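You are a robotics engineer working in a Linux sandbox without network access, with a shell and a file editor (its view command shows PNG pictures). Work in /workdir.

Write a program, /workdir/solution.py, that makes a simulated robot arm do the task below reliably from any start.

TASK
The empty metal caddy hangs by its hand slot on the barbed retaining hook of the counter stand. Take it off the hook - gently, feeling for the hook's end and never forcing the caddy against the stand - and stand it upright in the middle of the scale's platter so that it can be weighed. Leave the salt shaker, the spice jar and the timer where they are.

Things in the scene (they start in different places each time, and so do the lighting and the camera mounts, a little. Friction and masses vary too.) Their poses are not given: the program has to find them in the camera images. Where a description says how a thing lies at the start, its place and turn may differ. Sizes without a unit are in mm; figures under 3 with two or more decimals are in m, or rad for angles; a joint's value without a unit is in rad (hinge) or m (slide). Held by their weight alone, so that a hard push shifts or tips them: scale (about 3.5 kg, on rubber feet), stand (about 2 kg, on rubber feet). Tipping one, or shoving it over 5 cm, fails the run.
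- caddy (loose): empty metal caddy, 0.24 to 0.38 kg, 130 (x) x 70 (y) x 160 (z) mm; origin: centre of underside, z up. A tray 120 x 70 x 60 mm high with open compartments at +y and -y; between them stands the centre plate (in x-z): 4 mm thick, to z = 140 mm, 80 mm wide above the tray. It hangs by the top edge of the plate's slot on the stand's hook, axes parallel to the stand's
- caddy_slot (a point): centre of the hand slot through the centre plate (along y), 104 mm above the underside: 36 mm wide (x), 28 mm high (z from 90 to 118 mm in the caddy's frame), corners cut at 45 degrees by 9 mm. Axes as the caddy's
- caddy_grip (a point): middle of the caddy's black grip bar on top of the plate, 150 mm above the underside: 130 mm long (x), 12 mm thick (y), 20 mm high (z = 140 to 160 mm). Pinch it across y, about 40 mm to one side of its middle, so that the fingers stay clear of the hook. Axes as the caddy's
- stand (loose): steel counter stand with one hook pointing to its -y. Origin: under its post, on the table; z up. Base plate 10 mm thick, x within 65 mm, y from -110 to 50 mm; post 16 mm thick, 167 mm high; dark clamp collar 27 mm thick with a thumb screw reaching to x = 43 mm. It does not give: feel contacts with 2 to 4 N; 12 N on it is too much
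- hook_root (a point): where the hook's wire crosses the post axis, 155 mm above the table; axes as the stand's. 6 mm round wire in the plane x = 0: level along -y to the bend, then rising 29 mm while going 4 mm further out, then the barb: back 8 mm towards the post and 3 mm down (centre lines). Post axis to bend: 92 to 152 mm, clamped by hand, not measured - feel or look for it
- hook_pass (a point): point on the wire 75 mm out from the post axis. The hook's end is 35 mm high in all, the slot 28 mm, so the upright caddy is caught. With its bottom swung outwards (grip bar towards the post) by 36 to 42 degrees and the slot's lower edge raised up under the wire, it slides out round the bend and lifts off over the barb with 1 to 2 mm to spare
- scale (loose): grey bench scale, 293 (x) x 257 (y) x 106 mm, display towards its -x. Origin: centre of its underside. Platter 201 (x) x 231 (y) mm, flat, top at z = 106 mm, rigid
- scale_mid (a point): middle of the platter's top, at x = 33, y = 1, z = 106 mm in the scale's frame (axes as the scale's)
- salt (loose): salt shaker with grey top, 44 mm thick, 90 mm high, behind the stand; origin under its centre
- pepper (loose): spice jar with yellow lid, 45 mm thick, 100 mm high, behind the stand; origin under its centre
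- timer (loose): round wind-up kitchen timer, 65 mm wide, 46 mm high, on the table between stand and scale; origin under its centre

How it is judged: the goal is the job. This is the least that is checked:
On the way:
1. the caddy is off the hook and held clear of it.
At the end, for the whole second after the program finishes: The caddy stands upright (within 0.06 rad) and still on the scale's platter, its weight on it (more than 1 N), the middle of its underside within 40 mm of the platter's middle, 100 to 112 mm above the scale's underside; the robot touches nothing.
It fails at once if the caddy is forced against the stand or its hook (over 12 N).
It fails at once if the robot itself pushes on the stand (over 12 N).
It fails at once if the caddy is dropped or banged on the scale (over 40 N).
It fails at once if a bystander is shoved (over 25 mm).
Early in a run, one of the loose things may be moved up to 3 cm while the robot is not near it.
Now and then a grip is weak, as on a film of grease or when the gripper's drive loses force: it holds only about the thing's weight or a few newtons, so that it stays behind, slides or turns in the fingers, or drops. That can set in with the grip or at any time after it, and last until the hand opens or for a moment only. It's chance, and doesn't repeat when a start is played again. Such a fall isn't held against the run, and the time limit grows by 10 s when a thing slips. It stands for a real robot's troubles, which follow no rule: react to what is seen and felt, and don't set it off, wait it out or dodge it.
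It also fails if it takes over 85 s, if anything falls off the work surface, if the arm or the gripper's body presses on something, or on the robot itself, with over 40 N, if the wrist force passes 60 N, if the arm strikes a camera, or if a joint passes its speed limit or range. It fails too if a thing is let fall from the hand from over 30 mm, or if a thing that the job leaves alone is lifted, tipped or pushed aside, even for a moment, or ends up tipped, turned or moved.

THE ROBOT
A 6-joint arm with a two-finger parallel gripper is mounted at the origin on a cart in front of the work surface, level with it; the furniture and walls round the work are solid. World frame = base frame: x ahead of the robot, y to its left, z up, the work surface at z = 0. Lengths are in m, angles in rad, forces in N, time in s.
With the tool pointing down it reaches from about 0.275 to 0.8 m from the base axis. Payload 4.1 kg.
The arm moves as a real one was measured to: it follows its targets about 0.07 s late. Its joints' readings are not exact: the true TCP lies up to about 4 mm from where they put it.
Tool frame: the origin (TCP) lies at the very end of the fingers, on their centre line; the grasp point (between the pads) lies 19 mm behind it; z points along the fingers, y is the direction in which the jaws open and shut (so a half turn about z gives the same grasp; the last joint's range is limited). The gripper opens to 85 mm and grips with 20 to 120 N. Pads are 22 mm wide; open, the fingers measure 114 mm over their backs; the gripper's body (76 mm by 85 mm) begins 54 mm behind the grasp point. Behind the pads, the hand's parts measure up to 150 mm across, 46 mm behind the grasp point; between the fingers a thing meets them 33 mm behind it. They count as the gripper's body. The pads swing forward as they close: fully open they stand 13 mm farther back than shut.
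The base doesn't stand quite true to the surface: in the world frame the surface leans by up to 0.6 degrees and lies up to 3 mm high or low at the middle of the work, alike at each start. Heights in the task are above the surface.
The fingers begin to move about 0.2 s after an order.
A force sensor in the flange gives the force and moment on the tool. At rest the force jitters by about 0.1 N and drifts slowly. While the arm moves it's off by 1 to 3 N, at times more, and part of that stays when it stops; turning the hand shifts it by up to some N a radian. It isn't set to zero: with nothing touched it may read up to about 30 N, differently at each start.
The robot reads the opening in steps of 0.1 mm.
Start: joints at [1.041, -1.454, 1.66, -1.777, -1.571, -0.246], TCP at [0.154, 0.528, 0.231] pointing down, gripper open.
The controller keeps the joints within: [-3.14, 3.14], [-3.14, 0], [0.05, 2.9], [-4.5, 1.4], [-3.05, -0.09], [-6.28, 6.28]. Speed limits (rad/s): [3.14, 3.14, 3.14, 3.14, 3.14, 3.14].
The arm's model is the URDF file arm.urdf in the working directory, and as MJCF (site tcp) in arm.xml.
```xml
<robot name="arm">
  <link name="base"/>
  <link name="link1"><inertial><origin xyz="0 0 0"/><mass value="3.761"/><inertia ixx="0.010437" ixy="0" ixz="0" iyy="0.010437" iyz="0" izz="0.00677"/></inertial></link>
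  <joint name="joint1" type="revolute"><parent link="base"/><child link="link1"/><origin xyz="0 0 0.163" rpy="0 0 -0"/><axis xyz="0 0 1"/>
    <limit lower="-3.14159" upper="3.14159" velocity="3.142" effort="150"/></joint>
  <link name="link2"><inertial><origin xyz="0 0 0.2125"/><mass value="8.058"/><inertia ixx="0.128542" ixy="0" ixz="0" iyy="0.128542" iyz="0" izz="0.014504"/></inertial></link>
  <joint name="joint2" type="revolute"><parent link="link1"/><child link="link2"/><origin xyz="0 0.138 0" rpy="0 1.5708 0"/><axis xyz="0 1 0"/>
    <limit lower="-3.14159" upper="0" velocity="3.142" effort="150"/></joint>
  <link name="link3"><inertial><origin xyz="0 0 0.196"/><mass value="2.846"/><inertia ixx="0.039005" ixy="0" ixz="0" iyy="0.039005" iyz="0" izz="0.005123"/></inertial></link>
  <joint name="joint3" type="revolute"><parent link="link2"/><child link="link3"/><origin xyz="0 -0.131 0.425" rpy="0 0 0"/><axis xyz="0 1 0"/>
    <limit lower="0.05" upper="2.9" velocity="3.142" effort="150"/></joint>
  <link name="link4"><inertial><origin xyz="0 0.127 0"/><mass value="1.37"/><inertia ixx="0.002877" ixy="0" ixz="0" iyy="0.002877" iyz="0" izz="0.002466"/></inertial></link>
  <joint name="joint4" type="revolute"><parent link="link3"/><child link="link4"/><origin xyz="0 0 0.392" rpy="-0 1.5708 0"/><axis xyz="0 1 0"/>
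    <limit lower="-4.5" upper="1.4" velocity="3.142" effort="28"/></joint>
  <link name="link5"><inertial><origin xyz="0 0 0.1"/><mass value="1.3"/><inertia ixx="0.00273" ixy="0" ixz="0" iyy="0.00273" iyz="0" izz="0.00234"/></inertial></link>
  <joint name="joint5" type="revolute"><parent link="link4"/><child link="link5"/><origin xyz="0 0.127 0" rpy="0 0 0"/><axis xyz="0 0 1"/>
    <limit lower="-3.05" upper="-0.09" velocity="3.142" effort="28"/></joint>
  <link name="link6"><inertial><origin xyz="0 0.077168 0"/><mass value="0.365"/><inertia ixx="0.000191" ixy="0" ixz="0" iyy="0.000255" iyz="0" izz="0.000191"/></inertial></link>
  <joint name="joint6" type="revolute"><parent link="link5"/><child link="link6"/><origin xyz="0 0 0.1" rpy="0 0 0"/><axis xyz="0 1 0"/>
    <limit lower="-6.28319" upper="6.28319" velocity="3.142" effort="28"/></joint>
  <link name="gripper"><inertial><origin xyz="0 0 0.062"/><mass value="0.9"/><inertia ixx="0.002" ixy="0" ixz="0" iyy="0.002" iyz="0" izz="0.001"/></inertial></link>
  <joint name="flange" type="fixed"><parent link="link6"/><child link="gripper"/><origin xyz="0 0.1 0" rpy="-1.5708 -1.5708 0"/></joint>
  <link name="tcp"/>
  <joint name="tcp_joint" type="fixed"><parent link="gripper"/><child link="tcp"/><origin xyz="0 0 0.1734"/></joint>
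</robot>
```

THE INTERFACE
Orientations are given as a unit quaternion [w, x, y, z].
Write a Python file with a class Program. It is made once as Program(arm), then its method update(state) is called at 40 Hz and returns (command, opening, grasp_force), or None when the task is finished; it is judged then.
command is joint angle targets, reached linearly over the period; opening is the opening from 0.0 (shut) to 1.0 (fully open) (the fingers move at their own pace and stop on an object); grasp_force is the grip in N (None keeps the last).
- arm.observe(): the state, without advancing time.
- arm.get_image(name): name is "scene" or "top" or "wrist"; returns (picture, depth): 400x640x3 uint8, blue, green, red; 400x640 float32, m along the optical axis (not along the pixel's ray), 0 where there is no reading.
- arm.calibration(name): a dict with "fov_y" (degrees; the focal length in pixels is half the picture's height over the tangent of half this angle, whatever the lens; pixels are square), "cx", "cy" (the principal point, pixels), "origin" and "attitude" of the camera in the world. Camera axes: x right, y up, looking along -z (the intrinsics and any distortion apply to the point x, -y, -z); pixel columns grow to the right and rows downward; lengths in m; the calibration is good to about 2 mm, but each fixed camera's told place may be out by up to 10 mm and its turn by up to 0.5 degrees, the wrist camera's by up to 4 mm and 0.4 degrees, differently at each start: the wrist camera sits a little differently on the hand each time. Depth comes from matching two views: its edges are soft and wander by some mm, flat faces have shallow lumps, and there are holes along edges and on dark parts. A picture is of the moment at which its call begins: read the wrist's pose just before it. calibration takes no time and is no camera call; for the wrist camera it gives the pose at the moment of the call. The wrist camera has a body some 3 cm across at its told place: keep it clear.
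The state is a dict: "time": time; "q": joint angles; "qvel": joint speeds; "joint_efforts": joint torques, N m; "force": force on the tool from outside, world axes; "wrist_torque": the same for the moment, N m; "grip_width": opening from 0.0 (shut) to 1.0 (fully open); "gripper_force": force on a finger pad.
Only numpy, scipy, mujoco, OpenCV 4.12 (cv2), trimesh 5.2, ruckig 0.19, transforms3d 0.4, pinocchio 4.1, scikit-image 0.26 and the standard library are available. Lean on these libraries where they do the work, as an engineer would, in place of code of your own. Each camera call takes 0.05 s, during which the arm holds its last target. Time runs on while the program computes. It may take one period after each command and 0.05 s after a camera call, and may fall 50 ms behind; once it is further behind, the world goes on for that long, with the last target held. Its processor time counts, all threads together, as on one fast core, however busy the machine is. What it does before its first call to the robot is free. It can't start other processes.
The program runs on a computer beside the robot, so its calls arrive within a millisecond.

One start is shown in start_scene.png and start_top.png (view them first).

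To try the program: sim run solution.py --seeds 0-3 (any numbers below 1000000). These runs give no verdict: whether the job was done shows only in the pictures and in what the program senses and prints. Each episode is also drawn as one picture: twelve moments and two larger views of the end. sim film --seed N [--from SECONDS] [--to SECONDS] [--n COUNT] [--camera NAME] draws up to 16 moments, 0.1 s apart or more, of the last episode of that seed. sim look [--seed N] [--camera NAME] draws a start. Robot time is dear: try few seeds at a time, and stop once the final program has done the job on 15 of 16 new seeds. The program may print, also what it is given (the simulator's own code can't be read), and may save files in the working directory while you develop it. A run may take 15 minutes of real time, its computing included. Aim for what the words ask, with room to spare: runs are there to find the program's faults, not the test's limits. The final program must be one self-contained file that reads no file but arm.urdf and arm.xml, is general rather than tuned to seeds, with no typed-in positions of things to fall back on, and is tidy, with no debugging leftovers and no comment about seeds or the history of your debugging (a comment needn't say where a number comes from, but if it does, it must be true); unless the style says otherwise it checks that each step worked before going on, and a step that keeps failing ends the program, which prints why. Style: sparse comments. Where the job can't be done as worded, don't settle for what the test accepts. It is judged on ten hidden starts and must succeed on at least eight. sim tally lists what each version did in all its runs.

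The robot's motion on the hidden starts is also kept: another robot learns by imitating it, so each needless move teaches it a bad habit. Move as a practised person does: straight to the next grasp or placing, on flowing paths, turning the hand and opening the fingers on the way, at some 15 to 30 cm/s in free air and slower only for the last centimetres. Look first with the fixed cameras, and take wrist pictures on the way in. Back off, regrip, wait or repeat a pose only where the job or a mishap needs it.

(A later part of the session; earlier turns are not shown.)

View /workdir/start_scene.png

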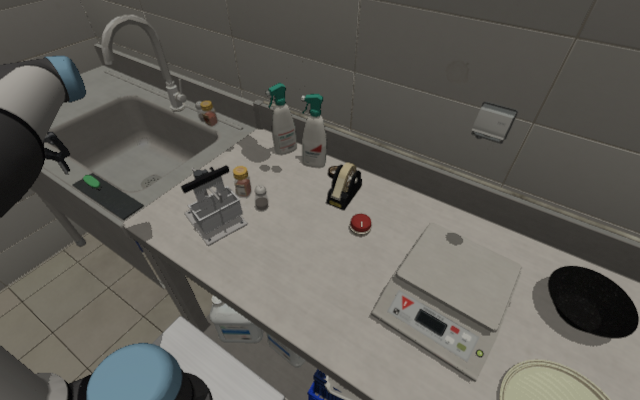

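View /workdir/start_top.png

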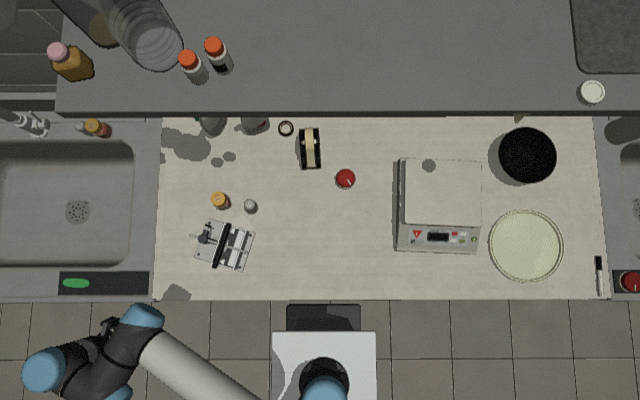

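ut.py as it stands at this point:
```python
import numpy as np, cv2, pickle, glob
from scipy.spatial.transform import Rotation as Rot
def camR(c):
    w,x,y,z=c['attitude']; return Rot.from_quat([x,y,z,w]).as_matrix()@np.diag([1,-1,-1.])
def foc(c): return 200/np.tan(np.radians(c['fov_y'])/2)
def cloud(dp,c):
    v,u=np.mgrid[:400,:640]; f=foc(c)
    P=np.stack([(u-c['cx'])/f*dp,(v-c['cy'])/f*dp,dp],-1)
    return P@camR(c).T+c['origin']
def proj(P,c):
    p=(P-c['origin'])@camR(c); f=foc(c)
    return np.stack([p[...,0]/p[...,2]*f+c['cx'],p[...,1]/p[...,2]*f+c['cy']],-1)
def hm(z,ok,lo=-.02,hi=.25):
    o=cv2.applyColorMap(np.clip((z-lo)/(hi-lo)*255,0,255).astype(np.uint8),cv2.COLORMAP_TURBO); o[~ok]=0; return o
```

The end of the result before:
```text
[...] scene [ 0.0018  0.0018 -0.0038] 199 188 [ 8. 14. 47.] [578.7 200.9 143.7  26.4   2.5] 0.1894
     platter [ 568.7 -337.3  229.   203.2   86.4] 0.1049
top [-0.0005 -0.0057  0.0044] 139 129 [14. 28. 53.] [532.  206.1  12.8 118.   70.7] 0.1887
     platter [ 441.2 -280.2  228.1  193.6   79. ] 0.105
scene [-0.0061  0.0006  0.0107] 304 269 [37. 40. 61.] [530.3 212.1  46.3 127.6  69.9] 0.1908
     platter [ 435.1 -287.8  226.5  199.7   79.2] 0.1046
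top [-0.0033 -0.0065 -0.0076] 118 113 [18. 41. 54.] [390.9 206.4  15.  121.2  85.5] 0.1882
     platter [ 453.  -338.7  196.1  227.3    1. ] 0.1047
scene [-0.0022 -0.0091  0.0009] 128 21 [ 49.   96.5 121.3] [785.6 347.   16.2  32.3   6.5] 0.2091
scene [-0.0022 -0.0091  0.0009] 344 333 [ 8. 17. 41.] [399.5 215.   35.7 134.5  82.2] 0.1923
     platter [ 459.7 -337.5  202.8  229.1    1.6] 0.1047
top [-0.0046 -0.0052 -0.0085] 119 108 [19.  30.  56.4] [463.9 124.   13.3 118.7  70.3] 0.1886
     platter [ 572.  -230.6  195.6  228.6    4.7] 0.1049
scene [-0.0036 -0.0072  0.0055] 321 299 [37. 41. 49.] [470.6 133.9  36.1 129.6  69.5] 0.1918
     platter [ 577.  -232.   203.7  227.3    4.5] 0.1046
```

```bash
cd /workdir; cat > ex1.py <<'E'
import numpy as np, cv2, mujoco, pickle, os
from scipy.spatial.transform import Rotation as Rot
DT=.025
def camR(c):
    w,x,y,z=c['attitude']; return Rot.from_quat([x,y,z,w]).as_matrix()@np.diag([1,-1,-1.])
def cloud(dp,c):
    v,u=np.mgrid[:400,:640]; f=200/np.tan(np.radians(c['fov_y'])/2)
    return np.stack([(u-c['cx'])/f*dp,(v-c['cy'])/f*dp,dp],-1)@camR(c).T+c['origin']
class Program:
    def __init__(s,arm):
        s.arm=arm; s.m=mujoco.MjModel.from_xml_path('arm.xml'); s.d=mujoco.MjData(s.m); s.g=s.run(); s.log=[]; s.pics=[]; s.op=1.; s.tag=''
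    def fk(s,q):
        s.d.qpos[:]=q; mujoco.mj_kinematics(s.m,s.d); return s.d.site_xpos[0].copy(), s.d.site_xmat[0].reshape(3,3).copy()
    def ik(s,p,R,q):
        J=np.zeros((6,6))
        for _ in range(5):
            a,B=s.fk(q); mujoco.mj_comPos(s.m,s.d); mujoco.mj_jacSite(s.m,s.d,J[:3],J[3:],0)
            q=q+np.linalg.solve(J,np.r_[p-a,Rot.from_matrix(R@B.T).as_rotvec()])
        return q
    def update(s,st):
        s.st=st; s.log.append((s.tag,st))
        try: next(s.g)
        except StopIteration:
            pickle.dump((s.log,s.pics),open('/workdir/data/e%d.pkl'%os.getpid(),'wb')); print(os.getpid()); return None
        return s.q,s.op,100.
    def snap(s,n='wrist'):
        c=s.arm.calibration(n); im,dp=s.arm.get_image(n); s.pics.append((n,im,dp,c,s.st)); return im,dp,c
    def go(s,x,T):
        x0=s.x.copy(); n=int(T/DT)
        for i in range(1,n+1):
            t=i/n; s.x=x0+(np.array(x)-x0)*t**3*(10-15*t+6*t*t); yield from s.put()
    def put(s):
        s.q=s.ik(s.x[:3],Rot.from_euler('ZX',[s.x[3],np.pi]).as_matrix(),s.q); yield
    def wait(s,T):
        for _ in range(int(T/DT)): yield
    def bar(s,im,dp,c):
        P=cloud(dp,c); h=P[...,2]
        m=(dp>.12)&(h>.175)&(h<.225)&(P[...,0]>.3)&(P[...,0]<.7)&(abs(P[...,1])<.45)&(im.max(2)<75)
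        N,l,stt,_=cv2.connectedComponentsWithStats(cv2.dilate(m.astype(np.uint8),np.ones((3,3))))
        Q=P[(l==1+stt[1:,4].argmax())&m]; Q=Q[Q[:,2]>np.percentile(Q[:,2],70)-.004]
        c0=Q.mean(0); e=np.linalg.svd(Q[:,:2]-c0[:2],full_matrices=False)[2][0]; e*=np.sign(e[0]); a=(Q[:,:2]-c0[:2])@e
        c0[:2]+=e*(a.max()+a.min())/2; print(c0,np.arctan2(e[1],e[0]),np.ptp(a))
        return c0,np.arctan2(e[1],e[0])
    def run(s):
        s.q=s.st['q'].copy(); p,R=s.fk(s.q); s.x=np.r_[p,np.arctan2(R[1,0],R[0,0])]
        s.snap('scene'); c,yaw=s.bar(*s.snap('top')); ex=np.array([np.cos(yaw),np.sin(yaw),0]); ey=np.array([-ex[1],ex[0],0])
        g=c-.04*ex
        yield from s.go([*(g+.08*ey-.04*ex)[:2],.27,yaw+.15],1.5); s.snap()
        yield from s.go([*g[:2],.27,yaw],.8); yield from s.wait(.2); c,yaw=s.bar(*s.snap())
        ex=np.array([np.cos(yaw),np.sin(yaw),0]); ey=np.array([-ex[1],ex[0],0]); g=c-.04*ex
        s.op=.5
        yield from s.go([*g[:2],.22,yaw],.6); yield from s.wait(.2); s.snap()
        yield from s.go([*g[:2],c[2]-.029,yaw],.6); yield from s.wait(.2); s.snap()
        s.tag='close'; s.op=0; yield from s.wait(1.2); s.snap()
        s.tag='lift'; yield from s.go(s.x+[0,0,.011,0],.6); yield from s.wait(.5); s.snap()
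        s.tag='probe'; f0=s.st['force'].copy()
        for i in range(200):
            s.x[2]+=.004*DT; yield from s.put()
            if s.st['force'][2]-f0[2]<-4: break
        s.tag='hold'; yield from s.wait(.5); s.snap()
        s.tag='back'; yield from s.go(s.x-[0,0,.011,0],.6)
        s.tag='out'; f0=s.st['force'].copy()
        for i in range(500):
            s.x[:3]-=ey*.008*DT; yield from s.put()
            if (s.st['force']-f0)@ey>3: break
        s.tag='hold2'; yield from s.wait(.5); s.snap()
E
time sim run ex1.py --seeds 0-1
```

```text
seed 0: ran (21.5 s)
  peaks (forces smoothed over 0.04 s; joint_speed as a share of its limit): {'wrist_N': 8.79, 'joint_speed': 0.3}
  printed:
    [0.53137391 0.2047914  0.19401614] -0.3300240338026336 0.11762402694815442
    [0.52278027 0.20396178 0.20302594] -0.37188218150503455 0.12868145459806474
    1207
seed 1: ran (18.5 s)
  peaks (forces smoothed over 0.04 s; joint_speed as a share of its limit): {'wrist_N': 8.63, 'joint_speed': 0.27}
  printed:
    [0.43312182 0.25848861 0.1854507 ] 0.6165470236671846 0.11065138812243158
    [0.44246903 0.25218396 0.20297779] 0.6653342627248006 0.12715855395646708
    1208
seed 0 drawn, picture: /workdir/pics/film_8_0.png
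seed 1 drawn, picture: /workdir/pics/film_8_1.png
2 run

real	0m35.543s
user	0m0.033s
sys	0m0.014s
```

```bash
cd /workdir; cat > v4.py <<'E'
from ut import *
import sys
for k,f in enumerate(sys.argv[1:]):
    log,pics=pickle.load(open(f,'rb')); w=[p for p in pics if p[0]=='wrist']
    T=[]
    for i in (0,1,2,3,5,7):
        n,im,dp,c,st=w[i]; T.append(np.vstack([im,hm(cloud(dp,c)[...,2],dp>0,0,.22)]))
    cv2.imwrite('pics/%s.png'%'ab'[k],np.vstack([np.hstack(T[:3]),np.hstack(T[3:])]))
E
python3 v4.py data/e1207.pkl data/e1208.pkl
```

View /workdir/pics/a.png

View /workdir/pics/b.png

View /workdir/pics/film_8_0.png

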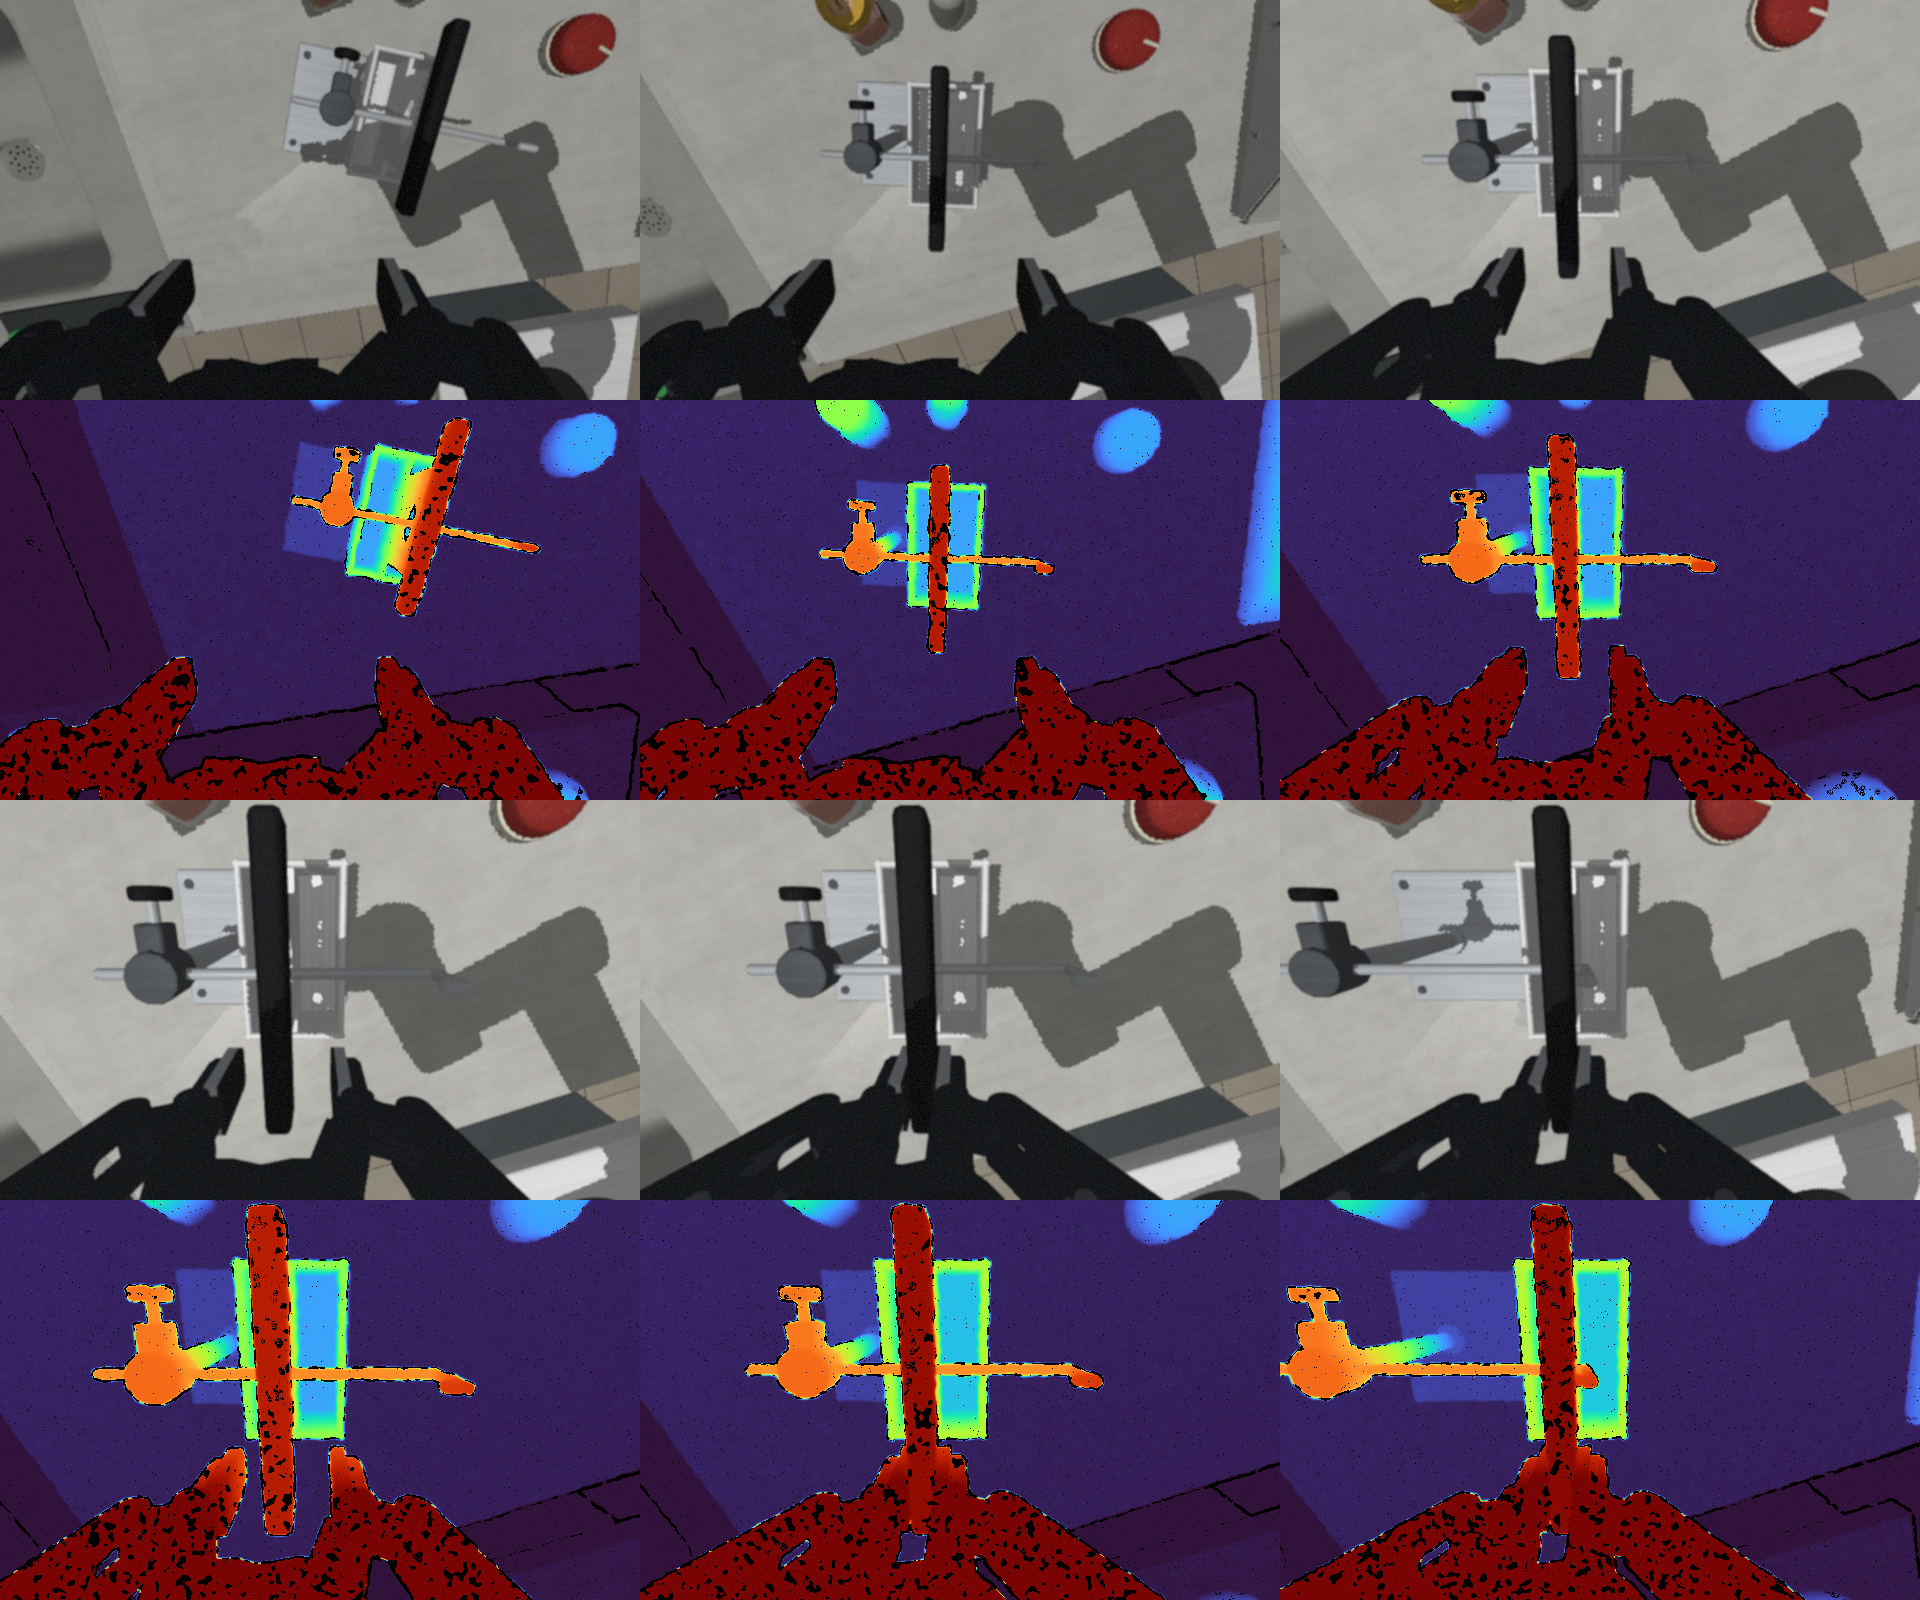

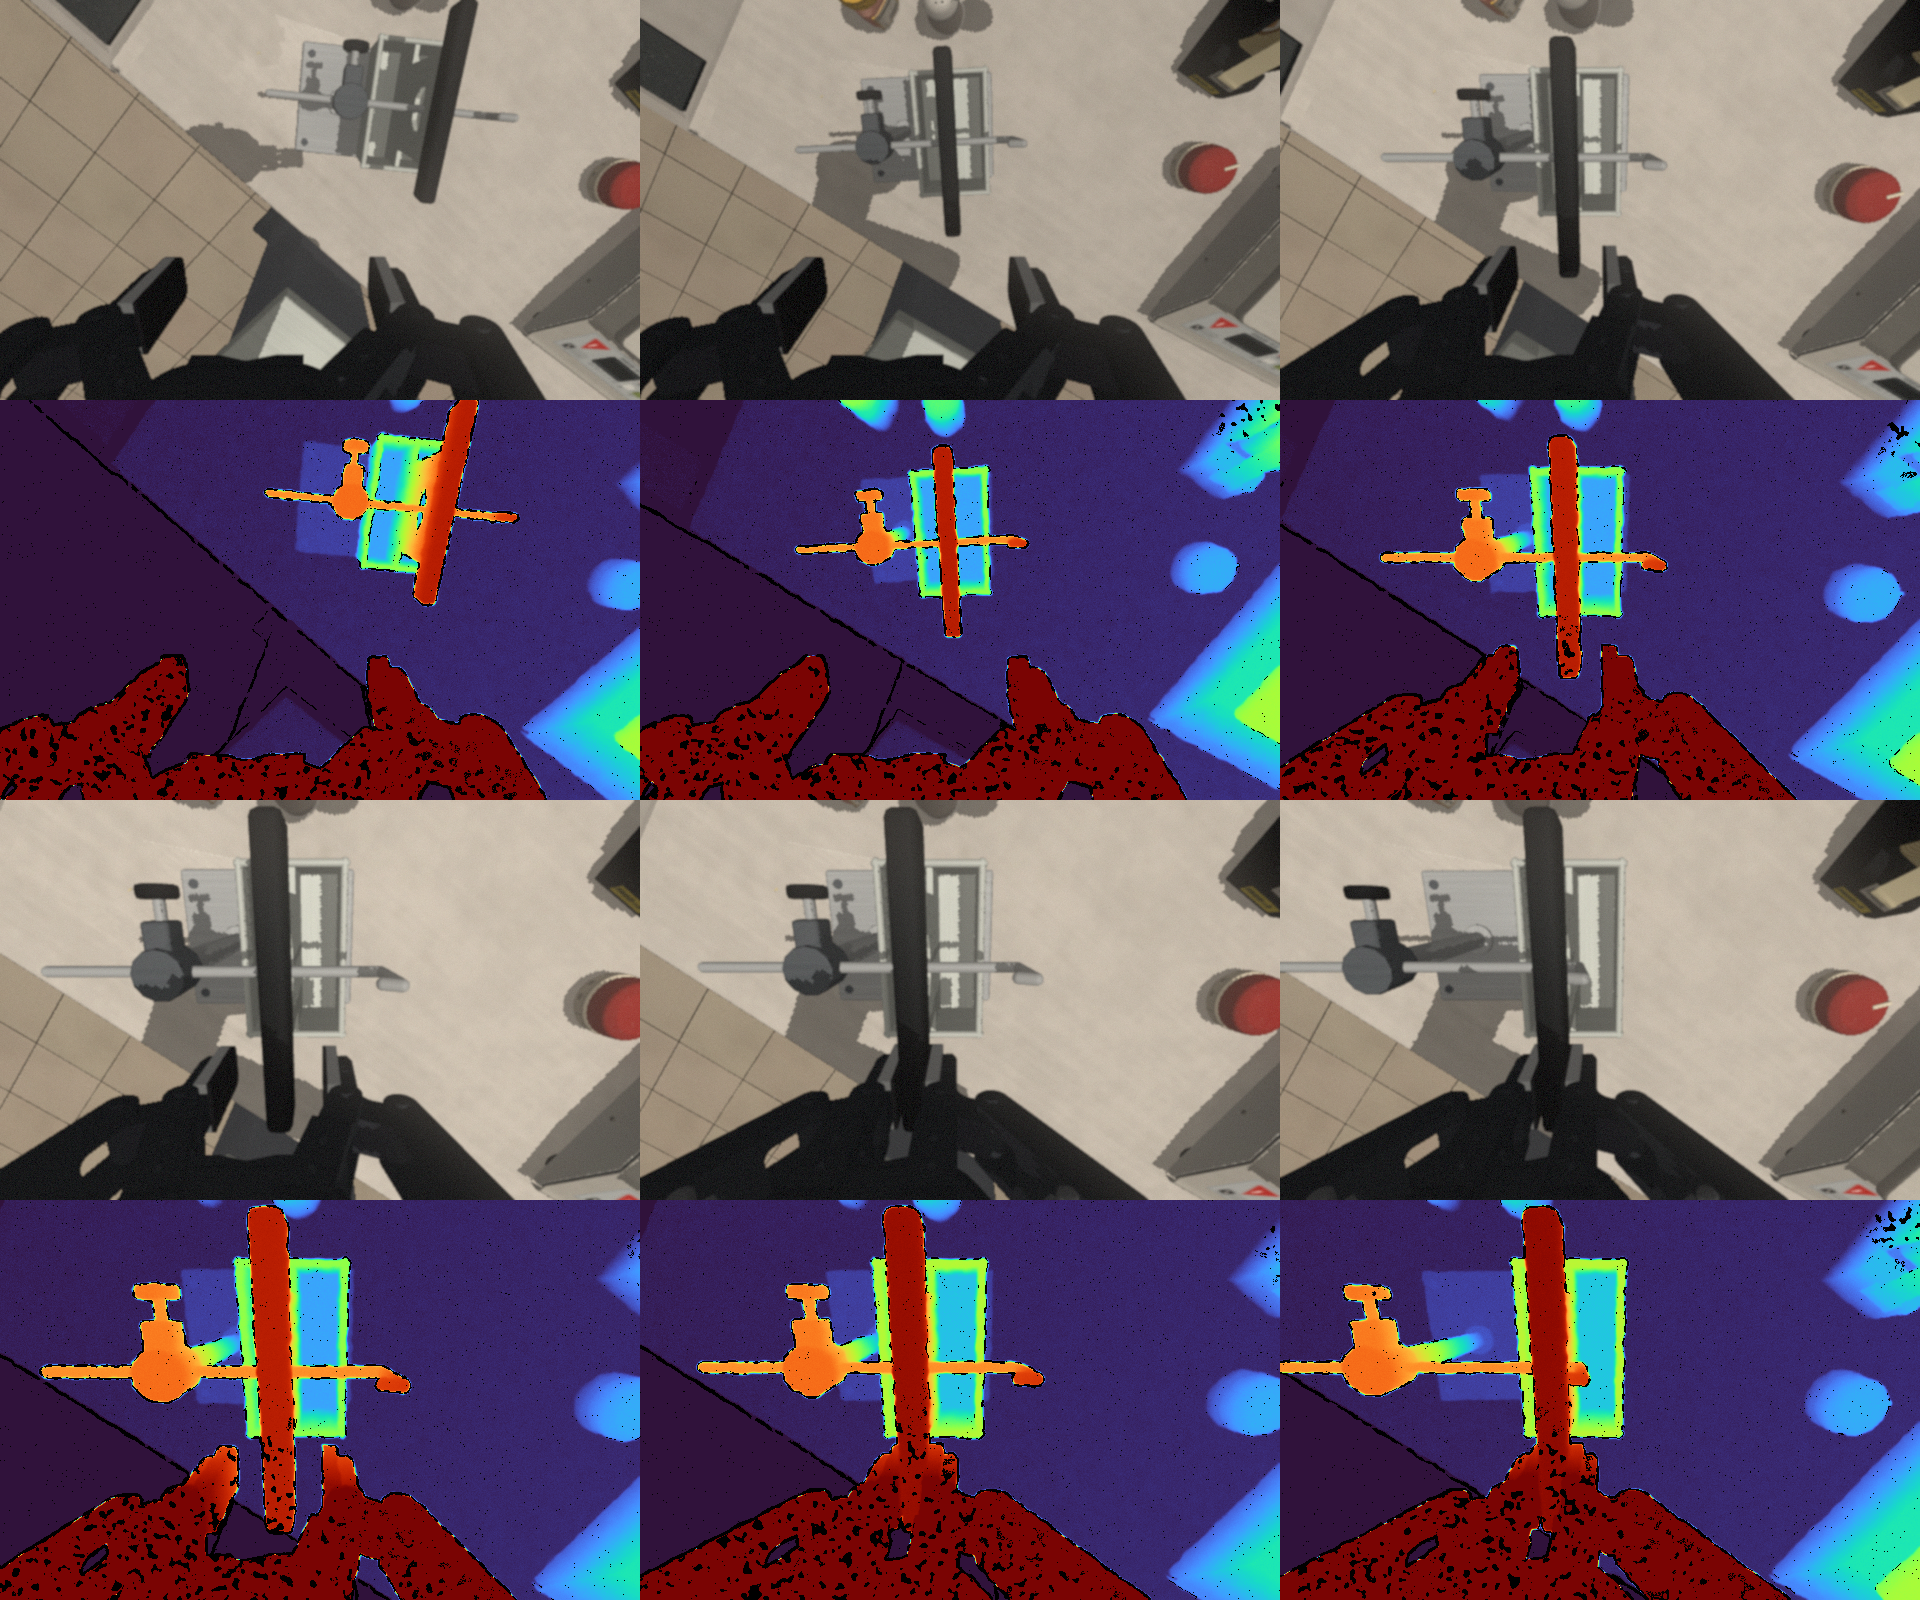

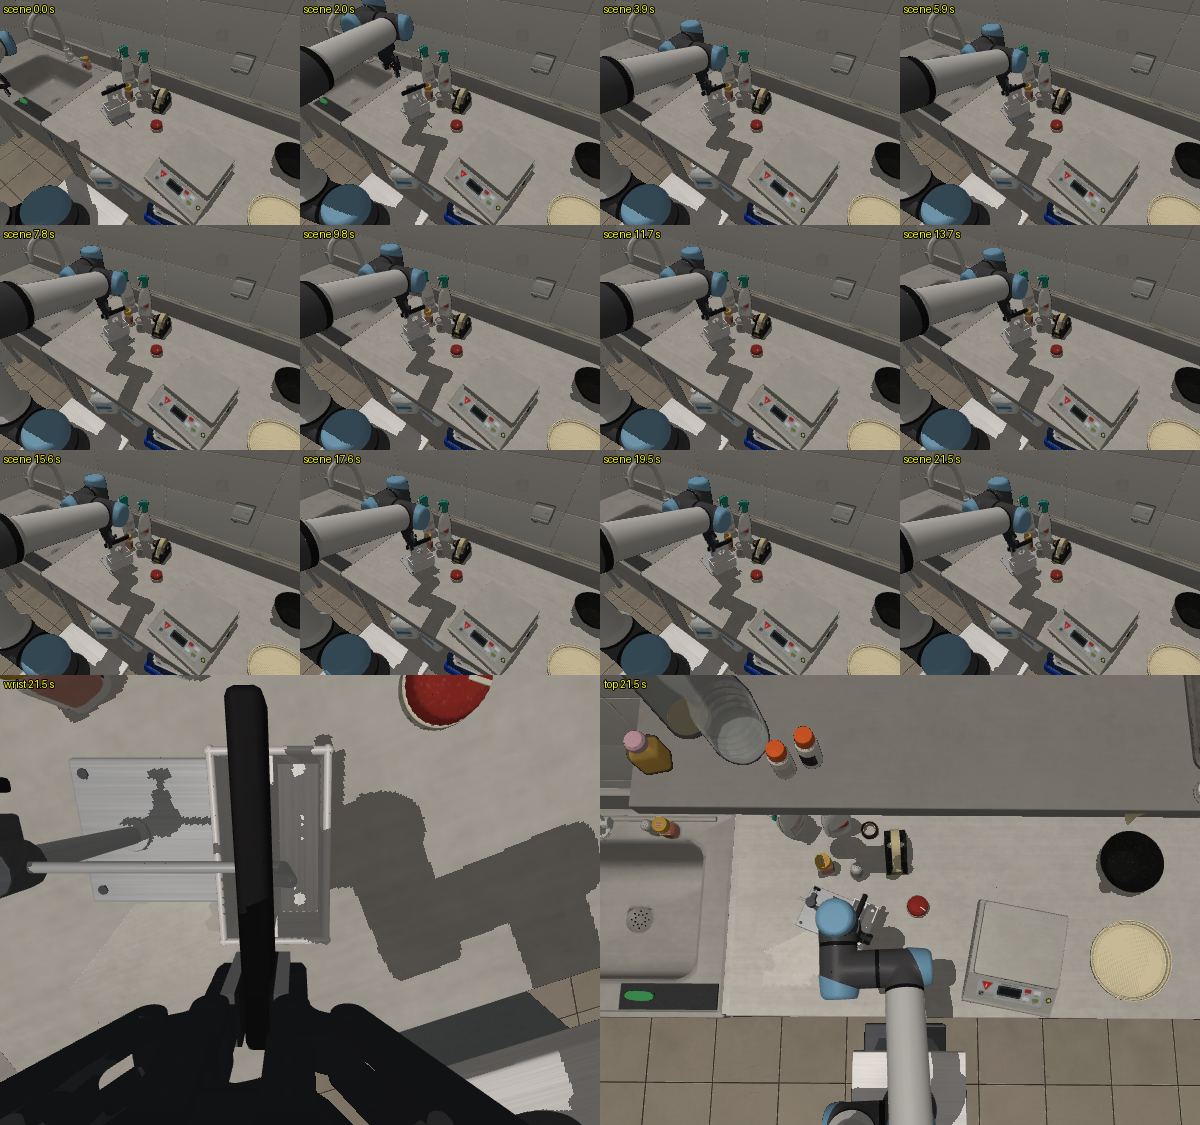

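```bash
cd /workdir; cat >> ut.py <<'E'
import mujoco
_m=mujoco.MjModel.from_xml_path('/workdir/arm.xml'); _d=mujoco.MjData(_m)
def fk(q):
    _d.qpos[:]=q; mujoco.mj_kinematics(_m,_d); return _d.site_xpos[0].copy(), _d.site_xmat[0].reshape(3,3).copy()
def plot(t,series,W=1800,H=260,marks=()):
    out=[]
    for name,Y in series:
        Y=np.array(Y,float).reshape(len(t),-1); im=np.full((H,W,3),255,np.uint8); lo,hi=np.nanmin(Y),np.nanmax(Y)+1e-9
        X=((np.array(t)-t[0])/(t[-1]-t[0])*(W-70)+60)
        for v in np.linspace(lo,hi,6):
            y=int(H-10-(v-lo)/(hi-lo)*(H-30)); cv2.line(im,(60,y),(W,y),(220,220,220)); cv2.putText(im,'%.3g'%v,(0,y+4),0,.45,(0,0,0))
        for s in range(int(t[0])+1,int(t[-1])+1):
            x=int((s-t[0])/(t[-1]-t[0])*(W-70)+60); cv2.line(im,(x,0),(x,H),(220,220,220)); cv2.putText(im,str(s),(x,H-1),0,.4,(0,0,0))
        for tm,lab in marks:
            x=int((tm-t[0])/(t[-1]-t[0])*(W-70)+60); cv2.line(im,(x,0),(x,H),(0,160,200)); cv2.putText(im,lab,(x,28),0,.4,(0,100,150))
        for j in range(Y.shape[1]):
            cv2.polylines(im,[np.c_[X,H-10-(Y[:,j]-lo)/(hi-lo)*(H-30)].astype(np.int32)],False,[(0,0,255),(0,160,0),(255,0,0),(0,0,0),(200,0,200)][j%5],1,cv2.LINE_AA)
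        cv2.putText(im,name,(70,14),0,.55,(0,0,0)); out.append(im)
    return np.vstack(out)
E
cat > v5.py <<'E'
from ut import *
import sys
np.set_printoptions(precision=3,suppress=True,linewidth=150)
O=[]
for f in sys.argv[1:]:
    log,pics=pickle.load(open(f,'rb')); t=[s['time'] for _,s in log]; R=fk(log[-1][1]['q'])[1]@np.diag([1,-1,-1])
    F=np.array([s['force']-log[0][1]['force'] for _,s in log])@R; M=np.array([s['wrist_torque']-log[0][1]['wrist_torque'] for _,s in log])@R
    P=np.array([fk(s['q'])[0] for _,s in log])@R
    mk=[(t[i],log[i][0]) for i in range(1,len(log)) if log[i][0]!=log[i-1][0]]
    O.append(plot(t,[('F',F),('M',M),('grip',[(s['gripper_force'],s['grip_width']*85) for _,s in log])],marks=mk))
    for tag in ('hold','hold2'):
        i=[x for x,_ in log].index(tag)
        for j in range(i-14,i+8,1): print(log[j][0],(P[j]-P[i])*1000,F[j],M[j])
    print(log[-1][1]['grip_width']*85,log[-1][1]['gripper_force'])
cv2.imwrite('pics/a.png',np.vstack(O))
E
python3 v5.py data/e1207.pkl data/e1208.pkl
```

View /workdir/pics/a.png

```text
probe [ 0.149  0.102 -1.013] [ 7.121 -6.344 -3.698] [-0.418  0.167  0.097]
probe [ 0.156  0.11  -0.91 ] [ 7.199 -6.569 -3.517] [-0.41   0.165  0.087]
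probe [ 0.155  0.106 -0.811] [ 7.155 -6.425 -3.379] [-0.422  0.163  0.097]
probe [ 0.166  0.102 -0.699] [ 7.282 -6.153 -3.623] [-0.404  0.149  0.097]
probe [ 0.147  0.098 -0.622] [ 7.713 -6.213 -4.143] [-0.395  0.146  0.089]
probe [ 0.125  0.092 -0.546] [ 7.756 -5.979 -4.213] [-0.376  0.125  0.1  ]
probe [ 0.107  0.082 -0.489] [ 7.61  -6.01  -4.982] [-0.368  0.117  0.106]
probe [ 0.104  0.08  -0.405] [ 7.513 -6.018 -5.374] [-0.343  0.111  0.107]
probe [ 0.087  0.062 -0.353] [ 8.087 -5.995 -5.699] [-0.347  0.084  0.114]
probe [ 0.077  0.045 -0.3  ] [ 7.965 -6.08  -6.033] [-0.341  0.09   0.11 ]
probe [ 0.059  0.027 -0.256] [ 7.805 -6.325 -6.562] [-0.321  0.082  0.114]
probe [ 0.049  0.021 -0.185] [ 8.16  -6.217 -7.264] [-0.309  0.064  0.117]
probe [ 0.022  0.024 -0.121] [ 7.944 -6.009 -8.248] [-0.289  0.053  0.114]
probe [ 0.014  0.012 -0.052] [ 8.13  -5.87  -8.487] [-0.257  0.016  0.123]
hold [0. 0. 0.] [ 8.06  -5.845 -8.64 ] [-0.266  0.046  0.111]
hold [-0.017 -0.014  0.02 ] [ 8.391 -5.747 -8.793] [-0.254  0.017  0.121]
hold [0.001 0.012 0.066] [ 8.453 -5.291 -9.103] [-0.22  -0.003  0.121]
hold [-0.007 -0.007  0.045] [ 8.338 -5.45  -8.78 ] [-0.244  0.042  0.129]
hold [-0.027 -0.015  0.031] [ 8.411 -5.566 -8.625] [-0.243  0.054  0.117]
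hold [-0.039 -0.008  0.027] [ 8.301 -5.69  -8.628] [-0.236  0.056  0.12 ]
hold [-0.035 -0.002  0.04 ] [ 8.202 -5.523 -8.532] [-0.245  0.054  0.116]
hold [-0.018 -0.021  0.041] [ 8.172 -5.708 -8.423] [-0.257  0.045  0.122]
out [-0.015  2.692 -0.033] [ 6.962 -5.07  -3.747] [-0.366  0.169  0.1  ]
out [-0.002  2.488 -0.023] [ 6.818 -5.393 -4.073] [-0.381  0.178  0.104]
out [-0.015  2.303 -0.023] [ 6.573 -5.515 -4.21 ] [-0.382  0.194  0.107]
out [-0.003  2.104 -0.022] [ 6.824 -5.7   -4.104] [-0.388  0.178  0.108]
out [-0.002  1.892 -0.023] [ 6.948 -5.068 -3.79 ] [-0.367  0.169  0.117]
out [-0.01   1.695 -0.034] [ 6.771 -5.036 -3.479] [-0.364  0.153  0.1  ]
out [-0.01   1.504 -0.029] [ 6.942 -5.099 -3.695] [-0.36   0.17   0.108]
out [-0.004  1.299 -0.019] [ 7.06  -4.871 -3.416] [-0.354  0.174  0.111]
out [-0.008  1.094 -0.032] [ 7.395 -5.052 -3.385] [-0.354  0.159  0.109]
out [-0.006  0.898 -0.021] [ 7.299 -4.643 -3.474] [-0.35   0.16   0.101]
out [-0.002  0.703 -0.016] [ 7.648 -4.307 -3.032] [-0.331  0.15   0.094]
out [-0.006  0.485 -0.037] [ 7.524 -4.077 -3.266] [-0.334  0.155  0.102]
out [-0.008  0.308 -0.023] [ 7.407 -3.548 -3.073] [-0.201  0.149  0.128]
out [-0.012  0.142 -0.026] [ 7.229 -2.723 -2.828] [0.054 0.148 0.167]
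hold2 [0. 0. 0.] [ 7.121 -2.343 -3.261] [0.24  0.146 0.205]
hold2 [-0.028 -0.08  -0.008] [ 7.468 -2.064 -3.353] [0.371 0.128 0.21 ]
hold2 [-0.024 -0.13   0.012] [ 7.36  -1.797 -3.021] [0.426 0.114 0.221]
hold2 [-0.034 -0.138  0.003] [ 7.372 -1.791 -3.177] [0.437 0.11  0.209]
hold2 [-0.034 -0.137  0.025] [ 7.329 -1.738 -3.112] [0.436 0.103 0.217]
hold2 [-0.023 -0.143  0.011] [ 7.385 -1.422 -3.052] [0.432 0.109 0.222]
hold2 [-0.028 -0.135  0.011] [ 7.326 -1.744 -3.108] [0.421 0.104 0.212]
hold2 [-0.022 -0.13   0.022] [ 7.386 -1.759 -3.153] [0.404 0.107 0.213]
10.304508196721311 97.92614936828613
probe [ 0.16  -0.069 -1.091] [-1.611  1.086 -2.915] [ 0.05   0.15  -0.074]
probe [ 0.162 -0.081 -0.998] [-1.671  0.905 -3.058] [ 0.046  0.14  -0.076]
probe [ 0.163 -0.079 -0.891] [-1.792  1.309 -2.587] [ 0.051  0.144 -0.071]
probe [ 0.162 -0.07  -0.791] [-2.201  1.485 -2.741] [ 0.049  0.14  -0.066]
probe [ 0.154 -0.071 -0.699] [-2.455  1.351 -2.635] [ 0.056  0.144 -0.065]
probe [ 0.162 -0.063 -0.585] [-2.029  1.357 -3.346] [ 0.052  0.126 -0.064]
probe [ 0.134 -0.059 -0.532] [-2.196  1.395 -3.92 ] [ 0.044  0.137 -0.066]
probe [ 0.134 -0.071 -0.431] [-1.991  1.41  -4.585] [ 0.036  0.122 -0.07 ]
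probe [ 0.107 -0.056 -0.373] [-2.085  1.404 -5.283] [ 0.032  0.11  -0.071]
probe [ 0.096 -0.031 -0.307] [-2.002  1.488 -5.762] [ 0.025  0.113 -0.077]
probe [ 0.07  -0.028 -0.243] [-1.98   1.334 -6.51 ] [ 0.023  0.102 -0.068]
probe [ 0.043 -0.015 -0.189] [-1.812  1.319 -7.195] [ 0.012  0.084 -0.074]
probe [ 0.032 -0.013 -0.117] [-1.589  1.167 -7.735] [ 0.008  0.087 -0.081]
probe [ 0.016  0.002 -0.057] [-1.63   1.117 -8.091] [-0.007  0.07  -0.083]
hold [0. 0. 0.] [-1.174  1.062 -8.205] [-0.013  0.062 -0.08 ]
hold [-0.019  0.015  0.035] [-1.277  0.805 -8.68 ] [-0.008  0.056 -0.083]
hold [-0.015  0.019  0.056] [-1.226  0.951 -8.98 ] [-0.021  0.036 -0.082]
hold [-0.027  0.006  0.057] [-1.174  0.897 -8.468] [-0.052  0.017 -0.082]
hold [-0.031 -0.005  0.062] [-1.188  0.784 -8.518] [-0.04   0.045 -0.094]
hold [-0.039  0.011  0.044] [-1.224  0.796 -8.434] [-0.041  0.032 -0.082]
hold [-0.033  0.006  0.054] [-1.187  0.545 -8.415] [-0.043  0.029 -0.087]
hold [-0.036  0.012  0.06 ] [-1.221  0.712 -8.554] [-0.033  0.045 -0.089]
out [0.006 2.58  0.044] [-2.014  1.74  -3.154] [ 0.056  0.163 -0.062]
out [0.007 2.386 0.049] [-2.714  1.428 -3.313] [ 0.045  0.141 -0.064]
out [-0.003  2.177  0.046] [-2.701  1.219 -2.926] [ 0.039  0.148 -0.074]
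out [0.001 1.983 0.052] [-2.641  1.291 -3.29 ] [ 0.055  0.155 -0.071]
out [0.005 1.79  0.04 ] [-2.571  0.853 -3.147] [ 0.044  0.143 -0.063]
out [0.015 1.583 0.055] [-2.21   1.305 -3.226] [ 0.048  0.155 -0.066]
out [0.01  1.374 0.054] [-2.663  1.549 -3.546] [ 0.043  0.14  -0.066]
out [0.003 1.184 0.05 ] [-2.526  1.401 -3.4  ] [ 0.059  0.153 -0.071]
out [0.015 0.969 0.06 ] [-2.403  1.632 -3.548] [ 0.059  0.151 -0.072]
out [0.004 0.797 0.047] [-2.398  1.812 -3.287] [ 0.052  0.156 -0.062]
out [0.017 0.589 0.057] [-2.118  1.753 -3.197] [ 0.106  0.155 -0.05 ]
out [0.004 0.411 0.054] [-2.265  2.633 -3.144] [ 0.321  0.153 -0.015]
out [0.007 0.258 0.04 ] [-2.228  3.447 -2.824] [0.513 0.151 0.002]
out [-0.007  0.129  0.005] [-2.24   4.2   -2.776] [0.703 0.155 0.038]
hold2 [0. 0. 0.] [-2.714  4.904 -2.649] [0.882 0.164 0.067]
hold2 [ 0.006 -0.078 -0.002] [-2.762  5.297 -2.501] [1.007 0.161 0.09 ]
hold2 [ 0.005 -0.115 -0.021] [-2.703  5.553 -2.354] [1.043 0.167 0.084]
hold2 [ 0.01  -0.124 -0.013] [-2.779  5.589 -2.143] [1.053 0.168 0.087]
hold2 [ 0.003 -0.13  -0.026] [-2.686  5.256 -2.456] [1.047 0.169 0.082]
hold2 [ 0.003 -0.12  -0.019] [-2.782  5.387 -2.469] [1.031 0.173 0.083]
hold2 [-0.007 -0.118 -0.036] [-2.904  5.328 -2.43 ] [1.031 0.164 0.088]
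hold2 [ 0.005 -0.119 -0.016] [-2.776  5.451 -2.376] [1.03  0.166 0.085]
10.304508196721311 97.94488906860352
```

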